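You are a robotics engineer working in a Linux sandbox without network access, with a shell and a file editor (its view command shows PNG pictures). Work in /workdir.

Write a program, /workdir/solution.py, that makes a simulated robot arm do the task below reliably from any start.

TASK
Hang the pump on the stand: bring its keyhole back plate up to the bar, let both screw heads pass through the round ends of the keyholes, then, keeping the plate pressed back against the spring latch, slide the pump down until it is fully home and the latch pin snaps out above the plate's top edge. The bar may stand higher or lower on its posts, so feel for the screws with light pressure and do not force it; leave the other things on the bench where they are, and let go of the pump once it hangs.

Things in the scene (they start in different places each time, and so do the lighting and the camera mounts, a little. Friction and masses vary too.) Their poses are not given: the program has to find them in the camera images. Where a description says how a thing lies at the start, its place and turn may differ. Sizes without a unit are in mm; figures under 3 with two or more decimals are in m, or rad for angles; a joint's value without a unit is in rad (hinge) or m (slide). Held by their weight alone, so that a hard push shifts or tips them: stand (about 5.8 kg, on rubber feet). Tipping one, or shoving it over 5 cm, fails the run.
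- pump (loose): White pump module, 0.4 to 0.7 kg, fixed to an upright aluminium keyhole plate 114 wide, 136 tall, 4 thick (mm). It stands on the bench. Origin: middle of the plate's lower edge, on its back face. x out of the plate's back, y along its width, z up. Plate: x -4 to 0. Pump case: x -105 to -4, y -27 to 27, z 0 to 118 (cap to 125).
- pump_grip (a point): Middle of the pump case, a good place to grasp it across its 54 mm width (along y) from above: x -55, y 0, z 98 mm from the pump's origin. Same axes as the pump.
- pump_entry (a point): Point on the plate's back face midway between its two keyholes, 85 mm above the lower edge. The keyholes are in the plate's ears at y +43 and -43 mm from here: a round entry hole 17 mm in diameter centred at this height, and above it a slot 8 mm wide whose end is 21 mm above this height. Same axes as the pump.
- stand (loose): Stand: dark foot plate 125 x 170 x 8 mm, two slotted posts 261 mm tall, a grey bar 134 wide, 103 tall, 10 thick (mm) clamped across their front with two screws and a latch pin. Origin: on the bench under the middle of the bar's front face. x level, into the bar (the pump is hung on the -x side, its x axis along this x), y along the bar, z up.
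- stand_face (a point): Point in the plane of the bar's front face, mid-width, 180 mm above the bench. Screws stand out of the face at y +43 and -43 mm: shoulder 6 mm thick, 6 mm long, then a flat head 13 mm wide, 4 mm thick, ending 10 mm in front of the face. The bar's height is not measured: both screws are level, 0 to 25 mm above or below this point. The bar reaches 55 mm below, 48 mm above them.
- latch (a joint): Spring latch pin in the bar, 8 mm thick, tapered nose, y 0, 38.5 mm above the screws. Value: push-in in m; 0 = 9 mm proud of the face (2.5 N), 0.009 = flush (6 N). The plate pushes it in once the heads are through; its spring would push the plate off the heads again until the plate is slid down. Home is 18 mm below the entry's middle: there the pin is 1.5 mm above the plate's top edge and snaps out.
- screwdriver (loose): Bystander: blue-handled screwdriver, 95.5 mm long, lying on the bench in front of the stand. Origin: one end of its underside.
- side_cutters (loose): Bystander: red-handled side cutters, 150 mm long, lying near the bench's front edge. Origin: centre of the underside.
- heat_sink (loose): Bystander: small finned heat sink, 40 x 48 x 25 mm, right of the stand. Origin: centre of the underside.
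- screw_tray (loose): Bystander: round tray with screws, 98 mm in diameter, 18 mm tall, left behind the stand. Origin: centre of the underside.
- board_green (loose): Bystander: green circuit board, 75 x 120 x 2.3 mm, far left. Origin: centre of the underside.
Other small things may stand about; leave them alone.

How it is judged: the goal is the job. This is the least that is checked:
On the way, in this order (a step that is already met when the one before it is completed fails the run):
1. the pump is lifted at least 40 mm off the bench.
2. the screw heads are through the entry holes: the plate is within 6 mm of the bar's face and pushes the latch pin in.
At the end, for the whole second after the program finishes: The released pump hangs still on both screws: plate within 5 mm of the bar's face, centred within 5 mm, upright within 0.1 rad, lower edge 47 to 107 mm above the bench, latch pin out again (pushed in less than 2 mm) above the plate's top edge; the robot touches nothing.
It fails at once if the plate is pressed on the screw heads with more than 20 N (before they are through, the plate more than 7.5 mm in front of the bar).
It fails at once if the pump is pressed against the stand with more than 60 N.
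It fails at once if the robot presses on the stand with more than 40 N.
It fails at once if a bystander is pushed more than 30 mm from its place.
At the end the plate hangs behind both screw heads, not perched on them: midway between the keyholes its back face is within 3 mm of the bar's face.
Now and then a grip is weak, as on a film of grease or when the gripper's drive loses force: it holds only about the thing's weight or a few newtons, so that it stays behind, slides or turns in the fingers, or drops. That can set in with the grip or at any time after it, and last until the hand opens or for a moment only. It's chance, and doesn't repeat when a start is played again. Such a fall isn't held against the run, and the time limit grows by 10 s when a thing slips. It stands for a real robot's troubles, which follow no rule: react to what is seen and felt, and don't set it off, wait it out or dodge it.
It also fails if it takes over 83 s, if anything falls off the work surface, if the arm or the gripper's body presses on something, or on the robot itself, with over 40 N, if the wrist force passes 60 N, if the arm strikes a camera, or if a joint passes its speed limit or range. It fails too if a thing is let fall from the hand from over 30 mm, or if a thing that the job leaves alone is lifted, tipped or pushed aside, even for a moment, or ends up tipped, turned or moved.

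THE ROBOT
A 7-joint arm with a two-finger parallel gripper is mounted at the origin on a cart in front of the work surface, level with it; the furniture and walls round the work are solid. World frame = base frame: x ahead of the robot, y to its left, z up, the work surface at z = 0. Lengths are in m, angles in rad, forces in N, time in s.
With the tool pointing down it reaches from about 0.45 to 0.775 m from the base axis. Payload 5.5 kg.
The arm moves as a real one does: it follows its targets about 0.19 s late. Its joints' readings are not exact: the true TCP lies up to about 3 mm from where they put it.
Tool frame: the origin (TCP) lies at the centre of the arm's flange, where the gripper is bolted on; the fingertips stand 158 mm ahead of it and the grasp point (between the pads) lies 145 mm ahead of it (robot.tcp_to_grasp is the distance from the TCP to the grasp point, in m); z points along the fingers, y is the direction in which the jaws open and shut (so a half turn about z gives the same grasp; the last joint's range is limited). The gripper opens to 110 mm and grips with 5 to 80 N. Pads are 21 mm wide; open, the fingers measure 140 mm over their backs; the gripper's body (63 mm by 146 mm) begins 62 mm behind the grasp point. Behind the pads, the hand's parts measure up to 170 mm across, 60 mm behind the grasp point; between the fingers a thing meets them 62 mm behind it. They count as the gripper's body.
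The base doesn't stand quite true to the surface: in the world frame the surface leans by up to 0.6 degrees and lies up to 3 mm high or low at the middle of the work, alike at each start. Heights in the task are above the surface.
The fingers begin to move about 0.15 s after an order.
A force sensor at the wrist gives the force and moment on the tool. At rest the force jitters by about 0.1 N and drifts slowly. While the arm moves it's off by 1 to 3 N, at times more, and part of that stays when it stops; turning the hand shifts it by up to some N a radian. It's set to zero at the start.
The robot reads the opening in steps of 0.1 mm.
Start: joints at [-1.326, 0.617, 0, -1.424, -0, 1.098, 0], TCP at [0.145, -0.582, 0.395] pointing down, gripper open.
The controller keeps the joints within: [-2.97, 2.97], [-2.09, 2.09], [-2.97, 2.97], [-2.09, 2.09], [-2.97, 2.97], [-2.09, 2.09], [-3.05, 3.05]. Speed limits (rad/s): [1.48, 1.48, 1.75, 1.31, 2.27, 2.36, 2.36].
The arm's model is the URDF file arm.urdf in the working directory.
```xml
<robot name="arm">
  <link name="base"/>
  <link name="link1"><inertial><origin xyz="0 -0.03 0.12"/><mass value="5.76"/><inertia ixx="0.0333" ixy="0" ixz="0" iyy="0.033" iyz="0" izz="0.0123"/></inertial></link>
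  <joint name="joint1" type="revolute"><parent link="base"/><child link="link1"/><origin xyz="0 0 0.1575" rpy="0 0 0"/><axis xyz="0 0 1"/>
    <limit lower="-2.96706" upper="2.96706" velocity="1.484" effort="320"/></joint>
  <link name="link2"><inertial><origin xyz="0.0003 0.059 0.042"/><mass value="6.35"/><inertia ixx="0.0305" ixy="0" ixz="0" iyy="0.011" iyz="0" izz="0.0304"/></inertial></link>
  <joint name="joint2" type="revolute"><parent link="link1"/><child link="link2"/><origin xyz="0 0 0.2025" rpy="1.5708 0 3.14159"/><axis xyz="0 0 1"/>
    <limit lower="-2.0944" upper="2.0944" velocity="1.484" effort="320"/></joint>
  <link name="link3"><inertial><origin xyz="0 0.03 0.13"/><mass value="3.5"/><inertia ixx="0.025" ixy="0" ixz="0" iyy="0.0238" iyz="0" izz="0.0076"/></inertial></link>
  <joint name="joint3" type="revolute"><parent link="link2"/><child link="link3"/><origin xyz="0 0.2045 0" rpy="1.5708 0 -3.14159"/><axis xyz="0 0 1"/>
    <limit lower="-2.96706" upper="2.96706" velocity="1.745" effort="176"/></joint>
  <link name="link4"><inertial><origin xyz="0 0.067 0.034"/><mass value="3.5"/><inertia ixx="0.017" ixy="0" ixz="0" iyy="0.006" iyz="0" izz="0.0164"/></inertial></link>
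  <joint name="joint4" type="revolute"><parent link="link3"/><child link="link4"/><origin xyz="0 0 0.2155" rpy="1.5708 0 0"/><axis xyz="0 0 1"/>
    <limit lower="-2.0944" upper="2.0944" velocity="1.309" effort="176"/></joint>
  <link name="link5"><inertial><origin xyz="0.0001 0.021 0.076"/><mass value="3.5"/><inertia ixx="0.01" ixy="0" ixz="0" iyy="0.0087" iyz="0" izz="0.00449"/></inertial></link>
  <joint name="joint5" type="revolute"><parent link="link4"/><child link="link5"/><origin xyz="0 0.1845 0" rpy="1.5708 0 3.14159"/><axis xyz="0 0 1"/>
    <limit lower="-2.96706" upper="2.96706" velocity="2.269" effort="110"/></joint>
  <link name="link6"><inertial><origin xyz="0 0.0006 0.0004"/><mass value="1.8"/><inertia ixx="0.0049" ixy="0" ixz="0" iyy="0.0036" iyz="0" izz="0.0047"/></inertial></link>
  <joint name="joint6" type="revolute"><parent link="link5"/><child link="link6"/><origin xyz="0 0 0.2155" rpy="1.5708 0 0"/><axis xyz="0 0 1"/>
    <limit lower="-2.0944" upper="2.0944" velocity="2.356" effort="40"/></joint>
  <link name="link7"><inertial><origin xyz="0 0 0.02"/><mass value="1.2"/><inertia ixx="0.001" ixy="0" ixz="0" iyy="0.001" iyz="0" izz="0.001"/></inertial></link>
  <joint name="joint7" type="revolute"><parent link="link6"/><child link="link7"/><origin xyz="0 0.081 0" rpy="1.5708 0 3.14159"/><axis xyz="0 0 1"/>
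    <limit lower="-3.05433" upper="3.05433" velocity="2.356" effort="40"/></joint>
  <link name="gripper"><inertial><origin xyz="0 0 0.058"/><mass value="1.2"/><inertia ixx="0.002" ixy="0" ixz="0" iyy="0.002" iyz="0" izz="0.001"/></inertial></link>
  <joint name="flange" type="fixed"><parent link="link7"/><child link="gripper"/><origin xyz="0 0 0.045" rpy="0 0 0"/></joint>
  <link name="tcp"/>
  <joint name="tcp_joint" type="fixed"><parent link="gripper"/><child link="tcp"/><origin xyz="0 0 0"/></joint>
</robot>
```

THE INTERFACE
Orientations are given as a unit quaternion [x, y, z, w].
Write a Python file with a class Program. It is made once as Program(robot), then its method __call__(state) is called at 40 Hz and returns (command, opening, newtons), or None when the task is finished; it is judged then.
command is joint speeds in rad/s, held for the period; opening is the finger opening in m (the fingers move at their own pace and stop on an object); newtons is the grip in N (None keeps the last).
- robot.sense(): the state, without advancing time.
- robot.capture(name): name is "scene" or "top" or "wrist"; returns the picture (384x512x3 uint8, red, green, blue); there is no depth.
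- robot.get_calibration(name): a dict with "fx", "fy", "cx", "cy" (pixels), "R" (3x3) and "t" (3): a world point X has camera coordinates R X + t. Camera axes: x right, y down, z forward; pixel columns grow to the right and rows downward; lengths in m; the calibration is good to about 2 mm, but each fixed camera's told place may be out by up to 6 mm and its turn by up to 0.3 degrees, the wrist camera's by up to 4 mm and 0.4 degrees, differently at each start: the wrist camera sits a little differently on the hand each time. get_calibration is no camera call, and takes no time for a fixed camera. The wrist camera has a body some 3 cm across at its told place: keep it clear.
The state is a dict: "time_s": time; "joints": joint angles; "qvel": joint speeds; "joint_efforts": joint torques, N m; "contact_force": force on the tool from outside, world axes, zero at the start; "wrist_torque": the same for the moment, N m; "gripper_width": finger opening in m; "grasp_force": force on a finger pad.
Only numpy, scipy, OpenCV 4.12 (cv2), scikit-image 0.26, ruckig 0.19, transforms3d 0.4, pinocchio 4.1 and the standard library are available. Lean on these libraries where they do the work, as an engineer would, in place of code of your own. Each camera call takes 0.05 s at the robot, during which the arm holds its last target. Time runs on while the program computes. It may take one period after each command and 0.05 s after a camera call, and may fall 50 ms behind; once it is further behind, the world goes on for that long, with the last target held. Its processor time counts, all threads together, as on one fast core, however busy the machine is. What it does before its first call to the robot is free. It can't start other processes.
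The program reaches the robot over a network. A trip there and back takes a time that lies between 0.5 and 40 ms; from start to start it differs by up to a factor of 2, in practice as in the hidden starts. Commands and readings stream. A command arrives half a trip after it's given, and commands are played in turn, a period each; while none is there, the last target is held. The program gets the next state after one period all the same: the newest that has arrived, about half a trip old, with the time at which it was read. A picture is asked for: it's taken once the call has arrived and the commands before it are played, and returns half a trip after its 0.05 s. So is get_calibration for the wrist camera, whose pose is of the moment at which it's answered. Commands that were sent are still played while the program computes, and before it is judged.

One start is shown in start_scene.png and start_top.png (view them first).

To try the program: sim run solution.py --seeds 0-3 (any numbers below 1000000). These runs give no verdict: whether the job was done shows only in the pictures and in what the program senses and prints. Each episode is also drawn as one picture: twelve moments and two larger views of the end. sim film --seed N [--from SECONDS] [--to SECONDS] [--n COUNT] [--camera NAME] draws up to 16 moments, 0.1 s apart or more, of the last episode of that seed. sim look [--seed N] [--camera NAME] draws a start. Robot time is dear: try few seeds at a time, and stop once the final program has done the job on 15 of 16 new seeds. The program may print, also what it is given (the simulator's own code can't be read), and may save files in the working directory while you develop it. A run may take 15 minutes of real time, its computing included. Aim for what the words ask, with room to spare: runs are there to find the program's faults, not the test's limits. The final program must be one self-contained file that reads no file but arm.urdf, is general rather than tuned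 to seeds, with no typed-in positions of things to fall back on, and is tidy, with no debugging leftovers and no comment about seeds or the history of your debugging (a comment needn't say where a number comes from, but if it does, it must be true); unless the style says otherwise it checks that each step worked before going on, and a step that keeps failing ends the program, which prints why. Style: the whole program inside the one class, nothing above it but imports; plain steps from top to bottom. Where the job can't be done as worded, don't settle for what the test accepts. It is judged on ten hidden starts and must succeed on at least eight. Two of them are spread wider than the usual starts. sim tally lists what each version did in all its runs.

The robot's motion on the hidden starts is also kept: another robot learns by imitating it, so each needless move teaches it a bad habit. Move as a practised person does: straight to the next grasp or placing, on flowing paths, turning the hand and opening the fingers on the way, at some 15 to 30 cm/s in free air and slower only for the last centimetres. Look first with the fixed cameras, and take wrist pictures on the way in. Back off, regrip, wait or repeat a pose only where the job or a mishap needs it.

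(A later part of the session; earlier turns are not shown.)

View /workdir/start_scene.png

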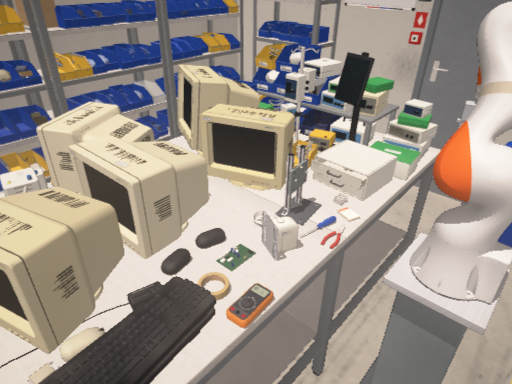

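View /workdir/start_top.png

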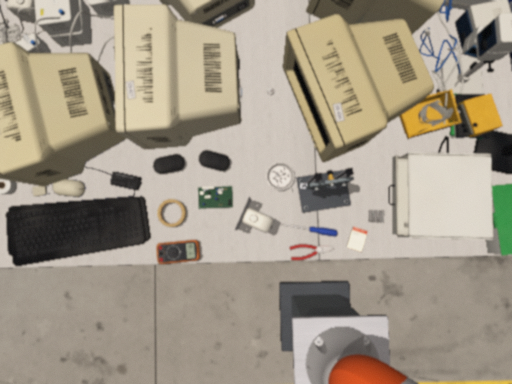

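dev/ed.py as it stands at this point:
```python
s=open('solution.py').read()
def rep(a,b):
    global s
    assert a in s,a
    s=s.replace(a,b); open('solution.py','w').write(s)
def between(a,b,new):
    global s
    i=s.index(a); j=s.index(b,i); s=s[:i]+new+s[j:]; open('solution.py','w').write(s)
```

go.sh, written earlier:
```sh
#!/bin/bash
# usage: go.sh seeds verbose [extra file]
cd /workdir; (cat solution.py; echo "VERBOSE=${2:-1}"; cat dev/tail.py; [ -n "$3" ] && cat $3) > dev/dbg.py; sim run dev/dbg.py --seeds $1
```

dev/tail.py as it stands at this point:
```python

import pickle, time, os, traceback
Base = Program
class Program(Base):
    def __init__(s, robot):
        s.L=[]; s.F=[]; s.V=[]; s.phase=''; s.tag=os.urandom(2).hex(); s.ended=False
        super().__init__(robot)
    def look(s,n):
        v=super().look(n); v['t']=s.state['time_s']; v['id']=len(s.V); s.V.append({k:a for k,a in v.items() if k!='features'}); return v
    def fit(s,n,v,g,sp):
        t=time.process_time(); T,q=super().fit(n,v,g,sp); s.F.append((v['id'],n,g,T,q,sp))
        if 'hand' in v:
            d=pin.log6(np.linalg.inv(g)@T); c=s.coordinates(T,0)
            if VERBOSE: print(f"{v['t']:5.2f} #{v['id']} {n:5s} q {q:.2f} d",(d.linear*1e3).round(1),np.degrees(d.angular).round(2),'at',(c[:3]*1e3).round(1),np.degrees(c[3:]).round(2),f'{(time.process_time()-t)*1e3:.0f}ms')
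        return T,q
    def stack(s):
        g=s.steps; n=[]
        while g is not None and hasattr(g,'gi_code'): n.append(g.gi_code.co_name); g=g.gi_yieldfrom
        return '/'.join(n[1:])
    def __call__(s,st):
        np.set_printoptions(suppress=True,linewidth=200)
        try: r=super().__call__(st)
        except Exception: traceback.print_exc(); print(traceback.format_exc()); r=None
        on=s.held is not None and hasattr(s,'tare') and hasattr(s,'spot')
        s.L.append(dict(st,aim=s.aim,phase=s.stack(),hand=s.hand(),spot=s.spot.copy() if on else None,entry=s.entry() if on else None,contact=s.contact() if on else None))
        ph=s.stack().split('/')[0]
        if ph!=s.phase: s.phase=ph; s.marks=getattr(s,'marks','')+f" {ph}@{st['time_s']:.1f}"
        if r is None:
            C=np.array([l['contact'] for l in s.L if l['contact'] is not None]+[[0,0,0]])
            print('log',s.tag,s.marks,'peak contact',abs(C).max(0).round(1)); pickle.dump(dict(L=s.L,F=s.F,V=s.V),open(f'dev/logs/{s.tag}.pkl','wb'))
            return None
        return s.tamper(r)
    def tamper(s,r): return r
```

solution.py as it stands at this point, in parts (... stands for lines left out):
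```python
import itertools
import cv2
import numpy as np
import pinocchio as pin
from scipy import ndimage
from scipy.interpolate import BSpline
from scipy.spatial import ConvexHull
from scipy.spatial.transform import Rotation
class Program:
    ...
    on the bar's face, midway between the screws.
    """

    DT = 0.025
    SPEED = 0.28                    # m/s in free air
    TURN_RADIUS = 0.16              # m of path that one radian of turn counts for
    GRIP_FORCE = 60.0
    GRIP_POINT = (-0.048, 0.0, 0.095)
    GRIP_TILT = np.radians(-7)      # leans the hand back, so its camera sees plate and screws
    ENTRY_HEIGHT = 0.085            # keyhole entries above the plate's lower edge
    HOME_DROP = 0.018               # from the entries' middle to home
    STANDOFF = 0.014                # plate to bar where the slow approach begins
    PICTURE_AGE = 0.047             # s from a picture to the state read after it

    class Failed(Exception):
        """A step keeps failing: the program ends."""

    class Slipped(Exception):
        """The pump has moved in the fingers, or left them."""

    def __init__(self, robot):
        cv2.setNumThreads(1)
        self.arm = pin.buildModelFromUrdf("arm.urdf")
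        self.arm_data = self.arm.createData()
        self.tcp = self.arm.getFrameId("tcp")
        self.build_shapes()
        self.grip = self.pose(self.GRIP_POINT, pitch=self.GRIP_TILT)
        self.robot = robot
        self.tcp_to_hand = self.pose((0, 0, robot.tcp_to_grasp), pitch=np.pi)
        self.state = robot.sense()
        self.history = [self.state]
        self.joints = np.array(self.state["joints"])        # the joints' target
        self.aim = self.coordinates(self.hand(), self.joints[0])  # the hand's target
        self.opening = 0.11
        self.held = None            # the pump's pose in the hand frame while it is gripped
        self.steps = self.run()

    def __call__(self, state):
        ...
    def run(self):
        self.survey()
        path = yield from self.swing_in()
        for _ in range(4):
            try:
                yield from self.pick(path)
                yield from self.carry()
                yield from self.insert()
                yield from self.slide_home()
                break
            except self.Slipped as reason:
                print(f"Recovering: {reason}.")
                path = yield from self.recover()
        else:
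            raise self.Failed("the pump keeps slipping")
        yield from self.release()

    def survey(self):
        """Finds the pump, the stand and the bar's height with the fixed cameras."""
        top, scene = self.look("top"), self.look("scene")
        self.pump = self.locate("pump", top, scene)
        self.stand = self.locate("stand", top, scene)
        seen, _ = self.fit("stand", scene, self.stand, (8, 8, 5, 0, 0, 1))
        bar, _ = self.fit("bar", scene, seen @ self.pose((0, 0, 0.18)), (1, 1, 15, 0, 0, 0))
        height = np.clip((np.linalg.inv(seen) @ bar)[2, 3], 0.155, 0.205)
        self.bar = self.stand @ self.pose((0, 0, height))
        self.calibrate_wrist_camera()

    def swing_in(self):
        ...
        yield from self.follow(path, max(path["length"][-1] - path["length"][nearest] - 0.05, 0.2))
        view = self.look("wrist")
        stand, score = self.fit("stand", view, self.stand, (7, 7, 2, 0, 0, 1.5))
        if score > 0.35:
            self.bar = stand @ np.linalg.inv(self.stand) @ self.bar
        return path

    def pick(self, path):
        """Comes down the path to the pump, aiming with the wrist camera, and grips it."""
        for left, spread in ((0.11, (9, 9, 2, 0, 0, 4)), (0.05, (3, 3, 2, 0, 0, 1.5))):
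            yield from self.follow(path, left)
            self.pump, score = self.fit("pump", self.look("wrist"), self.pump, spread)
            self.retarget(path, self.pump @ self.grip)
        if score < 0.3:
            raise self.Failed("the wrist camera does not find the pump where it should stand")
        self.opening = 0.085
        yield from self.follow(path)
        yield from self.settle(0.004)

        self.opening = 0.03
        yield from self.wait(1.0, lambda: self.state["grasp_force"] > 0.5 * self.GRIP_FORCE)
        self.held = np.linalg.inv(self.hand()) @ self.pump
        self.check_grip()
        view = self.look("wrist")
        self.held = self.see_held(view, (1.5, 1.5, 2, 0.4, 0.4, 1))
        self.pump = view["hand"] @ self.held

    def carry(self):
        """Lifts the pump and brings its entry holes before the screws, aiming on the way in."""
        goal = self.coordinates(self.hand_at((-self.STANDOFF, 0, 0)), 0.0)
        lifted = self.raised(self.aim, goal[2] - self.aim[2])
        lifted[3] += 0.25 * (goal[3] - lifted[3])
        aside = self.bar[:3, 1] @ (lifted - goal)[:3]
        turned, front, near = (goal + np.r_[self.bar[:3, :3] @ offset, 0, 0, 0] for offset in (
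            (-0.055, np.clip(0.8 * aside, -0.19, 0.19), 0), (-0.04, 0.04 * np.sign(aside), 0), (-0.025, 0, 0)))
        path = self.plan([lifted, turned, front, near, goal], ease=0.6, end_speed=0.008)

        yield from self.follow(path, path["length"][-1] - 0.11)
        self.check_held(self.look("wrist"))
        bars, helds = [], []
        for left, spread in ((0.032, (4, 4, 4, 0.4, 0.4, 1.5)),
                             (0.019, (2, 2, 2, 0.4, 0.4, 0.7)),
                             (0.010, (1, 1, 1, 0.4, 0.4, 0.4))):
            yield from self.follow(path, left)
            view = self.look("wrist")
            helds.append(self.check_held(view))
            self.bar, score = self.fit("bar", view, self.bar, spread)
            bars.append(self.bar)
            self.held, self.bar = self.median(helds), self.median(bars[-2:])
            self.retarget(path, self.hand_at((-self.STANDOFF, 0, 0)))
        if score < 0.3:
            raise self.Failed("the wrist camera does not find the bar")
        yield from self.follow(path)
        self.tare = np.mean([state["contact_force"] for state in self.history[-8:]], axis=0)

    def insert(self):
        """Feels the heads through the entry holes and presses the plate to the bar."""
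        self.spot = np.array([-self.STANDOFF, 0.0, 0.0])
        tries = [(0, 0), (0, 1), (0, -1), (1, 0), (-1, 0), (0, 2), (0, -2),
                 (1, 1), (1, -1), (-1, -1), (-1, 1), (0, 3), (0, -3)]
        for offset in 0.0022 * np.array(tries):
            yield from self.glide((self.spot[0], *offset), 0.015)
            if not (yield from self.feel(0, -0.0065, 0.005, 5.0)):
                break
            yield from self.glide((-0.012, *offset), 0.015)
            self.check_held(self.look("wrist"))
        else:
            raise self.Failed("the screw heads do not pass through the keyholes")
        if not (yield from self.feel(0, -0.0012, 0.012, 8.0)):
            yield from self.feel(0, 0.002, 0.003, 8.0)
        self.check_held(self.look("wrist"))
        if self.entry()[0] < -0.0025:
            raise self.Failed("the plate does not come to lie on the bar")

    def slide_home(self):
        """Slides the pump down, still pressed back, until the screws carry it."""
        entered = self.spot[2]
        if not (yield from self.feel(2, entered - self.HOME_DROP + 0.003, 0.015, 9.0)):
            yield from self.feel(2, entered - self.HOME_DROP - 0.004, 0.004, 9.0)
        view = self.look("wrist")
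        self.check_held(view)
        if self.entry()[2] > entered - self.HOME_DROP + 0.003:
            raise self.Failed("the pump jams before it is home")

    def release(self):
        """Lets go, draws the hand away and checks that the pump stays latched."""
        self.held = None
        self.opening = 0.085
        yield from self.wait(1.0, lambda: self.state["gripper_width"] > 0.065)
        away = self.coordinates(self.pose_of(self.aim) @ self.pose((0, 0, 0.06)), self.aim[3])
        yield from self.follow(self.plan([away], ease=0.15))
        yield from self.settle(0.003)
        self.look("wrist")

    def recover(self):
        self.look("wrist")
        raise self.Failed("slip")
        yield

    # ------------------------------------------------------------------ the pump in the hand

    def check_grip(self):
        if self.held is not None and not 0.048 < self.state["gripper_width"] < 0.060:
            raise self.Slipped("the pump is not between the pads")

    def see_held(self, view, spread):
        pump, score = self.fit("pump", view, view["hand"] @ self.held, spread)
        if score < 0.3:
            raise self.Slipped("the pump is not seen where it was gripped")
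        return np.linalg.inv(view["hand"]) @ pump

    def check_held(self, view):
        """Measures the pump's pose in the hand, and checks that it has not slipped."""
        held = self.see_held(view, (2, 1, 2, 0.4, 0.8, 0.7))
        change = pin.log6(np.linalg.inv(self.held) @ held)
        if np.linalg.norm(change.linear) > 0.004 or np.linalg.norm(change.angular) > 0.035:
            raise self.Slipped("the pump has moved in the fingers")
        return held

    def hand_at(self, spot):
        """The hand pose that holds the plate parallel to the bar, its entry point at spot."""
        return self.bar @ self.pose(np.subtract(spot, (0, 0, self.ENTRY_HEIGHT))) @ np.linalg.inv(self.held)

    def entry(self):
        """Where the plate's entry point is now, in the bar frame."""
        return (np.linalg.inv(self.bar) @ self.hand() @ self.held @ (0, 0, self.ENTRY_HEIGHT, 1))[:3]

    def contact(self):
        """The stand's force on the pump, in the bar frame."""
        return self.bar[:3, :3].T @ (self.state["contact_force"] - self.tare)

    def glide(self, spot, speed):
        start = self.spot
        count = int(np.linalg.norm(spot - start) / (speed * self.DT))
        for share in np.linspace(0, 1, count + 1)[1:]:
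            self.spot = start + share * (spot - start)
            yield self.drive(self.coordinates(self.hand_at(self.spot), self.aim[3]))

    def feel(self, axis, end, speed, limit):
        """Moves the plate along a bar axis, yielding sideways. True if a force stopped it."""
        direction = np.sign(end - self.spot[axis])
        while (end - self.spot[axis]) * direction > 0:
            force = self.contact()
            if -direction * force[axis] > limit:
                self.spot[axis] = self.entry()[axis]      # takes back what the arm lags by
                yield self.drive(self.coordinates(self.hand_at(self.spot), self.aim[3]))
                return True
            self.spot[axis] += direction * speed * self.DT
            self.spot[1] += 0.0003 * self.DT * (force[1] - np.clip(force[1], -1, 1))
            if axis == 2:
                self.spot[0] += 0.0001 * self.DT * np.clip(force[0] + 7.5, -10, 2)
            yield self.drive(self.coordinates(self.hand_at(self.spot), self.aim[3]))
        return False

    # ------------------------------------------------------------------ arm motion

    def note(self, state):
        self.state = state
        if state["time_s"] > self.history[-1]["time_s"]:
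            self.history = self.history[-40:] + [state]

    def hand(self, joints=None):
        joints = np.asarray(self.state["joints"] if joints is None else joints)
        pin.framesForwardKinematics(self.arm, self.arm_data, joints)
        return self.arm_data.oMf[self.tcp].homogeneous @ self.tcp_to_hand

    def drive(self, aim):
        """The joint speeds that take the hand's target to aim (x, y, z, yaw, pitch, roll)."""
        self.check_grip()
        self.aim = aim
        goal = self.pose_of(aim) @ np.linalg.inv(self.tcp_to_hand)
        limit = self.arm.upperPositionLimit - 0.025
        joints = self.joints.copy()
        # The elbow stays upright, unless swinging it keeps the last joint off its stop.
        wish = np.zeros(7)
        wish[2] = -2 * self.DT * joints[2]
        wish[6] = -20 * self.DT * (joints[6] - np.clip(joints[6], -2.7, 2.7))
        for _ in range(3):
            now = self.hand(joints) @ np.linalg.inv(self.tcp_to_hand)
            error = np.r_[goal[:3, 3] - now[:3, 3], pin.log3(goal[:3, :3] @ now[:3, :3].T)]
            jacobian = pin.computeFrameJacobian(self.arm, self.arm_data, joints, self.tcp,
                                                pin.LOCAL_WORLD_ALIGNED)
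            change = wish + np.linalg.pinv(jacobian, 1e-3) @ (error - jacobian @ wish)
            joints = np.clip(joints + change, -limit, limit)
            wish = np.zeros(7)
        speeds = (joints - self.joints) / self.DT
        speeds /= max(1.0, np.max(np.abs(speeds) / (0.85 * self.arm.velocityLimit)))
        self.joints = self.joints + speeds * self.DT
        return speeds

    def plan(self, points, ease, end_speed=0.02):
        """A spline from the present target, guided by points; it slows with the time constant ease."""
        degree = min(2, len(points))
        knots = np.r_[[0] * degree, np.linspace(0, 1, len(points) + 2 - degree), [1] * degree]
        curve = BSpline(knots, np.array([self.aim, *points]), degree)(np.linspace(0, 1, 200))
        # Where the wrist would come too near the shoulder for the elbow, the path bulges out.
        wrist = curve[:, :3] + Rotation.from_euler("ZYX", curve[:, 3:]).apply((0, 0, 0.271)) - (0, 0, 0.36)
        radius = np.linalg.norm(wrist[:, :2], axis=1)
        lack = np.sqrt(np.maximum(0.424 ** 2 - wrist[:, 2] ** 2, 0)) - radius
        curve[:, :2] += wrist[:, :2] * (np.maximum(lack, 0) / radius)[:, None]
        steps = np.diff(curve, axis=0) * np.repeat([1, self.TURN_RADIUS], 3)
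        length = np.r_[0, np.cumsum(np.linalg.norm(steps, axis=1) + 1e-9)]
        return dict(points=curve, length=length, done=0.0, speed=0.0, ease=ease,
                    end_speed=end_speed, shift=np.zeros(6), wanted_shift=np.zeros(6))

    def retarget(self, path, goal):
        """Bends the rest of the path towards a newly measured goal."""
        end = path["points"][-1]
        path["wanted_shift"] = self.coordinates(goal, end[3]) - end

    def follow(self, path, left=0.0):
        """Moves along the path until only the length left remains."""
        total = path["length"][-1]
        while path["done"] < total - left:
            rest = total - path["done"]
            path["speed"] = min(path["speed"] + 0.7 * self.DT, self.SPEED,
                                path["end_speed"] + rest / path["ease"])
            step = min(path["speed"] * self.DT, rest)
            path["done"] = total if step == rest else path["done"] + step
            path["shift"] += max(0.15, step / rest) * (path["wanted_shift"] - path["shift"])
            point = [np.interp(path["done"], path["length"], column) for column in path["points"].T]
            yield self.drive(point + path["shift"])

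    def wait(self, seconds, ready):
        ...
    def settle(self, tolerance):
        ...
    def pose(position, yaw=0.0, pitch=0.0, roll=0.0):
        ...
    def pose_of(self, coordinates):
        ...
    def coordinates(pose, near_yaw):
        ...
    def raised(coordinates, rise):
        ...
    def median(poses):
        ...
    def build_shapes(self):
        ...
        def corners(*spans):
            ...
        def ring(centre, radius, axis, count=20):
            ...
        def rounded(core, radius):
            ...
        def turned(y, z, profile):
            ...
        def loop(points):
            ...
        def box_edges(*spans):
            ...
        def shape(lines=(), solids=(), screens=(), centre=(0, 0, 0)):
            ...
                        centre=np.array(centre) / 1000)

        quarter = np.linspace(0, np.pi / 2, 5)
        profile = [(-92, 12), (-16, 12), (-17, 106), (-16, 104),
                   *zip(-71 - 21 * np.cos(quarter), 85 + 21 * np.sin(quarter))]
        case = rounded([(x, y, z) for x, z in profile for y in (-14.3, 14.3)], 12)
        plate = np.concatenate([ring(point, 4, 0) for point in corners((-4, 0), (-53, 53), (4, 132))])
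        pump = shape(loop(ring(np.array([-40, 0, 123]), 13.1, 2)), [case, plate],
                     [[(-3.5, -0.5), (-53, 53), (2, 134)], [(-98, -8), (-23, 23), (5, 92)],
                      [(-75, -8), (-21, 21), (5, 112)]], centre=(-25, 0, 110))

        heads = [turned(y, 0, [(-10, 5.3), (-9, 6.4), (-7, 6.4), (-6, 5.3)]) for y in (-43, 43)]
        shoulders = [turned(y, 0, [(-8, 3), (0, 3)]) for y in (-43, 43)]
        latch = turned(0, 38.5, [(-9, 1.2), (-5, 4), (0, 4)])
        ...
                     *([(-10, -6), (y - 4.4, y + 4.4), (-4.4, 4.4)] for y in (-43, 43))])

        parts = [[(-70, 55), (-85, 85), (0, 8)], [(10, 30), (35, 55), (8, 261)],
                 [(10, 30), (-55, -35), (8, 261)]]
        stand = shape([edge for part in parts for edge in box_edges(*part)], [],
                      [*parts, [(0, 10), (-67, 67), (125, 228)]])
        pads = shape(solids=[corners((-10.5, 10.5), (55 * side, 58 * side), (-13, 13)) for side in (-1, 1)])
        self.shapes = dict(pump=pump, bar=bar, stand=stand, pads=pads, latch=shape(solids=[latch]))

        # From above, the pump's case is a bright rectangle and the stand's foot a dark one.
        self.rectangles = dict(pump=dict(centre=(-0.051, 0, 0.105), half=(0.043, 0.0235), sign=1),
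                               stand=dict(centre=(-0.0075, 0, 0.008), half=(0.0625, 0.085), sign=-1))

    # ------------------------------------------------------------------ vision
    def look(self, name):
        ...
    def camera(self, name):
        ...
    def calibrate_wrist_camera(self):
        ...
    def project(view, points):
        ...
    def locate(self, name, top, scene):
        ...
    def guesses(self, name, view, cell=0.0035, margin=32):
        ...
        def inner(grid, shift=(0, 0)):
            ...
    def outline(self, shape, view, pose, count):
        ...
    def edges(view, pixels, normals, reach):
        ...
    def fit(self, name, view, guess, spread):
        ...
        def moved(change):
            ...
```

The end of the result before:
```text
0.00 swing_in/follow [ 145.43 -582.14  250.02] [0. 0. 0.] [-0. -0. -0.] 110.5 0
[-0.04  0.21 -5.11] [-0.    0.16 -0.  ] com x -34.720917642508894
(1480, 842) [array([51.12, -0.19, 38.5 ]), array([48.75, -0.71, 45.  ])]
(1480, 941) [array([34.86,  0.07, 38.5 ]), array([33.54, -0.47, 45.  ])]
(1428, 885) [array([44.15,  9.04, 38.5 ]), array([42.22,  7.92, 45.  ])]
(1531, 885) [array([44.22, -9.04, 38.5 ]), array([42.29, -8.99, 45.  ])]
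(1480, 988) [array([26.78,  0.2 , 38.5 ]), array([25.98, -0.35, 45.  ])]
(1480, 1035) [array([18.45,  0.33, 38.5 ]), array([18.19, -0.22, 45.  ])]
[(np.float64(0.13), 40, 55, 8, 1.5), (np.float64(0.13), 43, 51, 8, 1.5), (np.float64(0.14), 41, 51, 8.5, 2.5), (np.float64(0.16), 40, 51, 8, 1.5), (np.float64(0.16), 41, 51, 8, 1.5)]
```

```bash
cd /workdir; python - <<'E'
import sys; sys.path.insert(0,'dev')
from ed import *
rep("GRIP_POINT = (-0.048, 0.0, 0.095)\n    GRIP_TILT = np.radians(-7) ","GRIP_POINT = (-0.040, 0.0, 0.095)   # about above the pump's centre of mass\n    GRIP_TILT = np.radians(-9) ")
rep("STANDOFF = 0.014 ","STANDOFF = 0.013 ")
rep('''    class Slipped(Exception):
        """The pump has moved in the fingers, or left them."""''','''    class Mishap(Exception):
        """The pump is not where it should be: it must be gripped anew."""''')
rep("        self.held = None            # the pump's pose in the hand frame while it is gripped\n","        self.gripping = False\n        self.held = None            # the pump's pose in the hand frame\n")
rep("except self.Slipped as","except self.Mishap as")
rep('raise self.Failed("the pump keeps slipping")','raise self.Failed("the pump cannot be kept in the fingers")')
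rep("        self.stand = self.locate(","        self.resting_place = self.pump\n        self.stand = self.locate(")
between("    def pick(self, path):","    def hand_at(",'''    def pick(self, path):
        """Comes down the path to the pump, aiming with the wrist camera, and grips it."""
        for left, spread in ((0.11, (9, 9, 2, 0, 0, 4)), (0.05, (3, 3, 2, 0, 0, 1.5))):
            yield from self.follow(path, left)
            self.pump, score = self.fit("pump", self.look("wrist"), self.pump, spread)
            self.retarget(path, self.pump @ self.grip)
        if score < 0.3:
            raise self.Mishap("the pump is not seen below the hand")
        self.opening = 0.085
        yield from self.follow(path)
        yield from self.settle(0.003)
        self.held = np.linalg.inv(self.hand()) @ self.pump
        yield from self.close_hand()
        self.held = self.see_held(self.look("wrist"), (1.5, 1.5, 2, 0.4, 0.4, 1))

    def carry(self):
        """Lifts the pump and brings its entry holes before the screws, aiming on the way in."""
        lifted = self.raised(self.aim, self.hand_at((0, 0, 0))[2, 3] - self.aim[2])
        path = self.plan(self.way_in(lifted), ease=0.55, end_speed=0.008)
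        yield from self.follow(path, max(path["length"][-1] - 0.11, 0.05))
        self.check_held(self.look("wrist"))
        bars, helds = [], []
        for left, spread in ((0.032, (4, 4, 4, 0.4, 0.4, 1.5)),
                             (0.019, (2, 2, 2, 0.4, 0.4, 0.7)),
                             (0.010, (1, 1, 1, 0.4, 0.4, 0.4))):
            yield from self.follow(path, left)
            view = self.look("wrist")
            helds.append(self.check_held(view))
            self.bar, score = self.fit("bar", view, self.bar, spread)
            bars.append(self.bar)
            self.held, self.bar = self.median(helds), self.median(bars[-2:])
            self.retarget(path, self.hand_at((-self.STANDOFF, 0, 0)))
        if score < 0.3:
            raise self.Failed("the wrist camera does not find the bar")
        yield from self.follow(path)
        self.spot = np.array([-self.STANDOFF, 0.0, 0.0])
        self.zero_force()

    def insert(self):
        """Feels the heads through the entry holes and presses the plate to the bar."""
        tries = [(0, 0), (0, 1), (0, -1), (1, 0), (-1, 0), (0, 2), (0, -2),
                 (1, 1), (1, -1), (-1, -1), (-1, 1), (0, 3), (0, -3)]
        for offset in 0.0025 * np.array(tries):
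            yield from self.glide((-self.STANDOFF, *offset))
            yield from self.press()
            seen = self.see_entry(self.look("wrist"))
            if seen[0] > -0.0025:
                return
            if np.linalg.norm(seen - self.entry()) > 0.003:
                yield from self.glide((-0.02, *self.spot[1:]))
                raise self.Mishap("the pump gives way in the fingers")
            yield from self.glide((-self.STANDOFF, *self.spot[1:]))
        raise self.Failed("the screw heads do not pass through the keyholes")

    def slide_home(self):
        """Slides the pump down, still pressed back, until the latch pin snaps out."""
        entered = self.spot[2]
        for _ in range(4):
            yield from self.lower(entered - self.HOME_DROP)
            view = self.look("wrist")
            seen = self.see_entry(view)
            if self.latched(view, seen):
                return
            if seen[2] < entered - 0.006:           # stuck in the slots, which hold it: grip anew
                yield from self.open_hand()
                view = self.look("wrist")
                seen = self.see_entry(view)
                if self.latched(view, seen):
                    return
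                yield from self.glide(seen)
                yield from self.close_hand()
            else:                                   # caught on the heads: press on again
                yield from self.glide((*self.spot[:2], entered))
                if np.linalg.norm(self.see_entry(self.look("wrist")) - self.entry()) > 0.004:
                    yield from self.glide((-0.02, *self.spot[1:]))
                    raise self.Mishap("the pump gives way in the fingers")
                yield from self.press(firmer=2.0)
        raise self.Failed("the pump jams before the latch snaps out")

    def release(self):
        """Lets go, draws the hand away and checks that the pump stays latched."""
        yield from self.open_hand()
        away = self.coordinates(self.pose_of(self.aim) @ self.pose((0, 0, 0.06)), self.aim[3])
        yield from self.follow(self.plan([away], ease=0.15))
        yield from self.settle(0.005)
        view = self.look("wrist")
        if not self.latched(view, self.see_entry(view)):
            raise self.Failed("the pump is not seen to hang latched")

    # ------------------------------------------------------------------ mishaps

    def recover(self):
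        """Gets the pump onto the bench and finds it there; returns the path to a new grip."""
        if self.gripping:
            try:
                yield from self.set_down()
            except self.Mishap as reason:
                print(f"Recovering: {reason}.")
        if self.held is not None:
            self.pump = self.pose(*self.on_bench(self.hand() @ self.held))
            self.held = None
        yield from self.open_hand(0.11)
        for height, rings in ((0.21, 1), (0.32, 2)):
            over = self.raised(self.aim, max(height - self.aim[2], 0.005))
            yield from self.follow(self.plan([over], ease=0.15))
            yield from self.settle(0.01)
            pump, score = self.search_below(rings)
            if score > 0.36:
                break
        else:
            raise self.Failed("the pump is not found standing on the bench")
        self.pump = pump
        # Close to the bar, the hand grips further back so that its camera stays clear.
        camera = np.linalg.inv(self.bar) @ pump @ (0.015, 0, 0, 1)
        back = np.clip(camera[0] + 0.025, 0, 0.04) if abs(camera[1]) < 0.1 else 0.0
        self.grip = self.pose(np.subtract(self.GRIP_POINT, (back, 0, 0)), pitch=self.GRIP_TILT)
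        goal = self.coordinates(pump @ self.grip, np.arctan2(pump[1, 3], pump[0, 3]))
        if abs(goal[3] - self.aim[3]) > 1.8 * np.pi:
            goal = self.coordinates(pump @ self.grip, self.aim[3])
        return self.plan([self.raised(goal, self.aim[2] - goal[2]), goal], ease=0.35)

    def set_down(self):
        """Takes the pump back to where it first stood and lowers it until it is carried."""
        yield from self.settle(0.01)
        view = self.look("wrist")
        about_pads = (self.pose((0, 0, 0), pitch=turn) @ self.held for turn in np.radians([0, -8, 8, -16, 16]))
        pump, score = max((self.fit("pump", view, view["hand"] @ held, (5, 1, 6, 0.4, 3, 0.7))
                           for held in about_pads), key=lambda item: item[1])
        if score > 0.3:
            self.held = np.linalg.inv(view["hand"]) @ pump
        place = self.resting_place
        down = self.coordinates(place @ np.linalg.inv(self.held), np.arctan2(place[1, 3], place[0, 3]))
        points = [self.raised(down, max(self.aim[2] - down[2], 0.03))]
        if np.linalg.norm(self.aim[:2] - self.hand_at((0, 0, 0))[:2, 3]) < 0.13:
            points = self.way_in(points[0])[2::-1]
        else:
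            down[3] = points[0][3] = self.coordinates(self.pose_of(down), self.aim[3])[3]
        yield from self.follow(self.plan([*points, self.raised(down, 0.006)], ease=0.4, end_speed=0.01))
        while self.state["contact_force"][2] < 2.0 and self.aim[2] > down[2] - 0.005:
            yield self.drive(self.raised(self.aim, -0.008 * self.DT))
        yield self.drive(self.raised(self.aim, self.hand()[2, 3] - self.aim[2]))

    def search_below(self, rings):
        """The best fit of the standing pump, from guesses round where it was last known."""
        view = self.look("wrist")
        best = self.pump, 0.0
        steps = range(-rings, rings + 1)
        for x, y, turn in sorted(itertools.product(steps, repeat=3), key=np.linalg.norm):
            guess = self.pump @ self.pose((0.035 * x - 0.05, 0.035 * y, 0), 0.3 * turn) @ self.pose((0.05, 0, 0))
            pose, _ = self.fit("pump", view, guess, (12, 12, 2, 0, 0, 6))
            best = max(best, self.fit("pump", view, pose, (4, 4, 3, 2, 2, 2)), key=lambda item: item[1])
            if best[1] > 0.48:
                break
        return best

    # ------------------------------------------------------------------ the pump in the hand

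    def close_hand(self):
        self.opening = 0.03
        yield from self.wait(1.0, lambda: self.state["grasp_force"] > 1 and self.state["gripper_width"] < 0.056)
        self.gripping = True

    def open_hand(self, opening=0.085):
        self.gripping, self.opening = False, opening
        yield from self.wait(1.0, lambda: self.state["gripper_width"] > 0.065)

    def check_grip(self):
        if self.gripping and not 0.046 < self.state["gripper_width"] < 0.062:
            self.gripping = False
            raise self.Mishap("the pump is not between the pads")

    def see_held(self, view, spread):
        pump, score = self.fit("pump", view, view["hand"] @ self.held, spread)
        if score < 0.3:
            raise self.Mishap("the pump is not seen where it was gripped")
        return np.linalg.inv(view["hand"]) @ pump

    def check_held(self, view):
        """Measures the pump's pose in the hand, and checks that it has not slipped."""
        held = self.see_held(view, (2, 1, 2, 0.4, 0.8, 0.7))
        change = pin.log6(np.linalg.inv(self.held) @ held)
        if np.linalg.norm(change.linear) > 0.005 or np.linalg.norm(change.angular) > 0.04:
            raise self.Mishap("the pump has moved in the fingers")
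        return held

    # ------------------------------------------------------------------ the pump at the bar

    def way_in(self, lifted):
        """Guide points from a lifted pose to the standoff: turn beside the stand, then come in."""
        goal = self.coordinates(self.hand_at((-self.STANDOFF, 0, 0)), 0.0)
        ahead, aside, _ = self.bar[:3, :3].T @ (lifted - goal)[:3]
        lifted = lifted.copy()
        lifted[3] += 0.25 * (goal[3] - lifted[3])
        if abs(aside) < 0.14:
            lifted[:3] -= max(ahead + 0.03, 0) * self.bar[:3, 0]
        offsets = [(-0.055, np.clip(0.8 * aside, -0.19, 0.19), 0),
                   (-0.04, np.clip(0.2 * aside, -0.04, 0.04), 0), (-0.025, 0, 0)]
        return [lifted, *(goal + np.r_[self.bar[:3, :3] @ offset, 0, 0, 0] for offset in offsets), goal]

''')
between("    def contact(self):","    # ------------------------------------------------------------------ arm motion",'''    def see_entry(self, view):
        """The entry point as the camera shows it, from the plate's top edge."""
        guess = view["hand"] @ self.held if self.gripping else self.pump
        self.pump, score = self.fit("pump top", view, guess, (1.5, 0.5, 1.5, 0, 0, 0.3))
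        if score < 0.45:
            self.pump, score = self.fit("pump top", view, guess, (5, 1, 8, 0, 2, 0.5))
        if score < 0.3:
            raise self.Mishap("the pump is not seen at the bar")
        top = np.linalg.inv(self.bar) @ self.pump @ (0, 0, 0.136, 1)
        return top[:3] - (0, 0, 0.136 - self.ENTRY_HEIGHT)

    def latched(self, view, entry):
        """Whether the pump is down on the screws and the latch's rear knob has sprung forward."""
        knob, score = self.fit("knob", view, self.bar @ self.pose((0.004, 0, 0)), (4, 0.5, 0.5, 0, 0, 0))
        pushed_in = (np.linalg.inv(self.bar) @ knob)[0, 3]
        return entry[0] > -0.004 and entry[2] < -0.012 and score > 0.15 and pushed_in < 0.002

    def zero_force(self):
        self.tare = np.mean([state["contact_force"] for state in self.history[-8:]], axis=0)

    def contact(self):
        """The stand's force on the pump, in the bar frame."""
        return self.bar[:3, :3].T @ (self.state["contact_force"] - self.tare)

    def nudge(self, velocity):
        """Moves the entry point's target for one period, in the bar frame."""
        self.spot = self.spot + np.multiply(velocity, self.DT)
        return self.drive(self.coordinates(self.hand_at(self.spot), self.aim[3]))

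    def glide(self, spot, speed=0.02):
        count = int(np.ceil(np.linalg.norm(spot - self.spot) / (speed * self.DT)))
        for left in range(count, 0, -1):
            yield self.nudge((spot - self.spot) / (left * self.DT))

    def give_way(self):
        """A sideways speed that lets the screws guide the plate."""
        sideways = self.contact()[1]
        return 0.0003 * (sideways - np.clip(sideways, -1, 1))

    def press(self, firmer=0.0):
        """Moves the plate towards the bar until it meets more than the latch's spring."""
        while self.spot[0] < 0.003:
            spring = np.interp(self.entry()[0], (-0.009, 0), (2.5, 6.0))
            if -self.contact()[0] > spring + 2.0 + firmer:
                break
            yield self.nudge((0.008 if self.spot[0] < 0 else 0.004, self.give_way(), 0))
        # The arm lags behind its target: pull the target back to where it just keeps up the pressure.
        self.spot[0] = min(self.spot[0], self.entry()[0] + 0.0008)
        yield self.nudge((0, 0, 0))

    def lower(self, home):
        """Moves the plate down, pressed to the bar, until the screws carry it."""
        while self.spot[2] > home - 0.004:
            force = self.contact()
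            if force[2] > 10.0:
                break
            inwards = 0.0002 * np.clip(force[0] + 7.0, -10, 2) if self.entry()[2] > home + 0.004 else 0.0
            yield self.nudge((inwards, self.give_way(), -0.016 if self.spot[2] > home + 0.002 else -0.003))
        self.spot[2] = max(self.spot[2], self.entry()[2])
        yield self.nudge((0, 0, 0))

''')
rep('''        self.pump = self.pose(*self.on_bench(self.hand() @ self.held))''','''        x, y, _, yaw, _, _ = self.coordinates(self.hand() @ self.held, 0.0)
            self.pump = self.pose((x, y, self.resting_place[2, 3]), yaw)''')
between("        pump = shape(loop(","        heads = [",'''        cap = loop(ring(np.array([-40, 0, 123]), 13.1, 2))
        body = [[(-3.5, -0.5), (-53, 53), (2, 134)], [(-98, -8), (-23, 23), (5, 92)],
                [(-75, -8), (-21, 21), (5, 112)]]
        pump = shape(cap, [case, plate], body, centre=(-25, 0, 110))
        rim = [(-1.5, -56.5, 134), (-4, -56.5, 134), (-4, -53, 136), (-4, 53, 136), (-4, 56.5, 134), (-1.5, 56.5, 134)]
        pump_top = shape(cap + list(zip(rim, rim[1:])), [case], body, centre=(-4, 0, 136))

''')
rep('''        self.shapes = dict(pump=pump, bar=bar, stand=stand, pads=pads, latch=shape(solids=[latch]))''','''        knob = shape(solids=[turned(0, 38.5, [(26.5, 6.5), (27.3, 8.3), (29, 9), (39, 9), (40.7, 8.3), (41.5, 6.5)])])
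        self.shapes = {"pump": pump, "pump top": pump_top, "bar": bar, "stand": stand, "pads": pads, "knob": knob}''')
rep("            rest = total - path[\"done\"]\n","""            if np.linalg.norm(self.state["contact_force"]) > 30:
                raise self.Failed("the hand has run into something")
            rest = total - path["done"]
""")
E
sed -i "s/on=s.held is not None and/on=s.held is not None and hasattr(s,'bar') and/" dev/tail.py; dev/go.sh 1-2
```

```text
seed 1: ran (17.22 s, 0.17 s of it while the program computed)
  peaks (forces smoothed over 0.04 s; joint_speed as a share of its limit): {'wrist_N': 15.88, 'joint_speed': 0.77}
  printed:
     0.47 #2 pads  q 0.77 d [-0.6  2.1  0.7] [0. 0. 0.] at [-0.6  2.1  0.7] [ 0. -0.  0.] 20ms
     4.13 #3 stand q 0.47 d [  2.7 -11.   -1.1] [ 0.  -0.  -0.2] at [630.1 187.8  -1.1] [12.47 -0.    0.  ] 12ms
     4.81 #4 pump  q 0.56 d [ 5.6  5.9 -4.2] [0.   0.   0.55] at [408.8 239.2  -4.2] [-128.43    0.      0.  ] 11ms
     5.16 #5 pump  q 0.61 d [ 0.   0.1 -1.5] [ 0.   -0.   -0.14] at [408.9 239.1  -5.7] [-128.58    0.      0.  ] 22ms
     6.42 #6 pump  q 0.74 d [-0.5  0.2  5.2] [ 0.25  0.07 -0.01] at [409.3 239.4  -2.9] [-128.58    0.08    0.25] 8ms
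     7.12 #7 pump  q 0.70 d [-0.1  0.3  0.1] [0.17 0.03 0.  ] at [424.1 232.7  32.3] [-108.47    0.17    0.31] 20ms
     8.91 #8 pump  q 0.71 d [-0.2  0.3 -0.1] [ 0.21  0.03 -0.05] at [576.2 199.7  76.6] [12.32  0.08  0.2 ] 20ms
     8.91 #8 bar   q 0.56 d [-0.4  1.4 -1. ] [ 0.27 -0.34  0.09] at [629.4 189.  161. ] [12.56 -0.34  0.27] 32ms
     9.26 #9 pump  q 0.72 d [ 0.   0.3 -0.1] [ 0.13 -0.01 -0.02] at [590.7 186.7  76.2] [12.45 -0.09  0.37] 19ms
     9.26 #9 bar   q 0.58 d [0.4 0.1 0.1] [-0.02 -0.   -0.03] at [629.8 189.2 161.1] [12.53 -0.34  0.25] 20ms
     9.61 #10 pump  q 0.71 d [ 0.   0.2 -0. ] [ 0.12 -0.01 -0.02] at [601.9 185.   75.7] [12.51 -0.27  0.41] 20ms
     9.61 #10 bar   q 0.56 d [0.  0.2 0.1] [-0.04  0.11 -0.02] at [629.6 189.3 161.2] [12.52 -0.23  0.22] 24ms
    12.35 #11 pump top q 0.69 d [-0.3  0.1 -0.2] [ 0. -0.  0.] at [629.4 189.5  75.3] [12.52 -0.14  0.22] 19ms
    14.77 #12 pump top q 0.65 d [-0.4  0.1 -0.6] [-0.    0.    0.01] at [629.4 189.6  55.6] [12.52 -0.19  0.23] 20ms
    14.77 #12 knob  q 0.41 d [-5.5  0.1 -0.3] [0. 0. 0.] at [628.2 189.1 160.8] [12.53 -0.29  0.23] 20ms
    15.91 #13 pump top q 0.56 d [-3.4  0.1 -2.6] [-0.    0.    0.05] at [626.1 189.   53. ] [12.57 -0.19  0.23] 16ms
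    15.91 #13 knob  q 0.39 d [-3.4  0.2  0. ] [0. 0. 0.] at [630.3 189.6 161.2] [12.53 -0.29  0.23] 12ms
    Done: the pump hangs on both screws and is latched.
    log d815  swing_in@0.0 pick@4.0 carry@6.3 insert@10.3 slide_home@12.3 release@14.7 @15.8 peak contact [12.3  1.  15.8]
seed 2: ran (17.59 s, 0.22 s of it while the program computed)
  peaks (forces smoothed over 0.04 s; joint_speed as a share of its limit): {'wrist_N': 14.82, 'joint_speed': 0.53}
  printed:
     0.51 #2 pads  q 0.76 d [-1.9 -1.1 -0.6] [0. 0. 0.] at [-1.9 -1.1 -0.6] [ 0. -0.  0.] 12ms
     3.65 #3 stand q 0.53 d [-5.1 -2.7 -0.8] [ 0.   -0.   -0.22] at [558.5  27.   -0.8] [-12.12   0.     0.  ] 11ms
     5.30 #4 pump  q 0.60 d [ 1.6 -3.5 -2.6] [ 0.   -0.   -1.25] at [504.6 374.4  -2.6] [-79.98   0.     0.  ] 23ms
     5.65 #5 pump  q 0.67 d [-0.4 -0.  -3.5] [ 0.   -0.   -0.08] at [504.5 374.8  -6. ] [-80.06   0.     0.  ] 24ms
     6.92 #6 pump  q 0.77 d [-0.   0.2  6.9] [ 0.27 -0.18  0.03] at [504.8 375.   -1.8] [-80.04  -0.18   0.28] 11ms
     7.61 #7 pump  q 0.73 d [-0.1  0.2  0.1] [ 0.11  0.06 -0.01] at [511.9 368.4  56.2] [-69.27  -0.04   0.33] 20ms
     9.43 #8 pump  q 0.69 d [-0.2 -0.1  0.2] [-0.06  0.09  0.02] at [517.9  62.9 119.1] [-12.11   0.13  -0.07] 20ms
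     9.43 #8 bar   q 0.60 d [ 0.2 -1.9 -2.5] [ 0.07 -0.36 -0.28] at [558.2  25.1 201.7] [-12.4   -0.36   0.08] 24ms
     9.78 #9 pump  q 0.72 d [ 0.1  0.  -0. ] [-0.01 -0.03  0.01] at [523.6  42.6 118. ] [-12.22  -0.09  -0.02] 16ms
     9.78 #9 bar   q 0.60 d [0.5 0.2 0.2] [-0.04 -0.02 -0.02] at [558.7  25.2 201.9] [-12.41  -0.38   0.03] 20ms
    10.12 #10 pump  q 0.70 d [0. 0. 0.] [ 0.02 -0.   -0.  ] at [531.9  33.7 116.8] [-12.37  -0.28   0.06] 12ms
    10.12 #10 bar   q 0.58 d [0.1 0.4 0.3] [-0.09  0.03  0.04] at [558.6  25.6 202.1] [-12.37  -0.34  -0.04] 16ms
    12.84 #11 pump top q 0.67 d [-0.2  0.  -0.2] [-0.   -0.   -0.04] at [558.6  25.3 116.3] [-12.42  -0.23  -0.04] 16ms
    15.13 #12 pump top q 0.69 d [ 0.9  0.1 -0.1] [ 0.   -0.    0.09] at [559.7  25.2  97.4] [-12.28  -0.28  -0.03] 12ms
    15.13 #12 knob  q 0.44 d [-5.6  0.7 -0.2] [0. 0. 0.] at [557.3  26.4 201.8] [-12.39  -0.36  -0.  ] 8ms
    16.27 #13 pump top q 0.49 d [ 2.3 -0.1 -0.4] [ 0.    0.   -0.07] at [561.9  24.6  97. ] [-12.35  -0.28  -0.03] 15ms
    16.27 #13 knob  q 0.45 d [-6.1  0.4 -0. ] [0. 0. 0.] at [556.7  26.3 202. ] [-12.39  -0.36  -0.  ] 8ms
    Done: the pump hangs on both screws and is latched.
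    log 84a5  swing_in@0.0 pick@3.6 carry@6.8 insert@10.8 slide_home@12.8 release@15.0 @16.2 peak contact [11.4  1.4 16.2]
seed 1 drawn, picture: /workdir/pics/film_6_1.png
seed 2 drawn, picture: /workdir/pics/film_6_2.png
2 run
```

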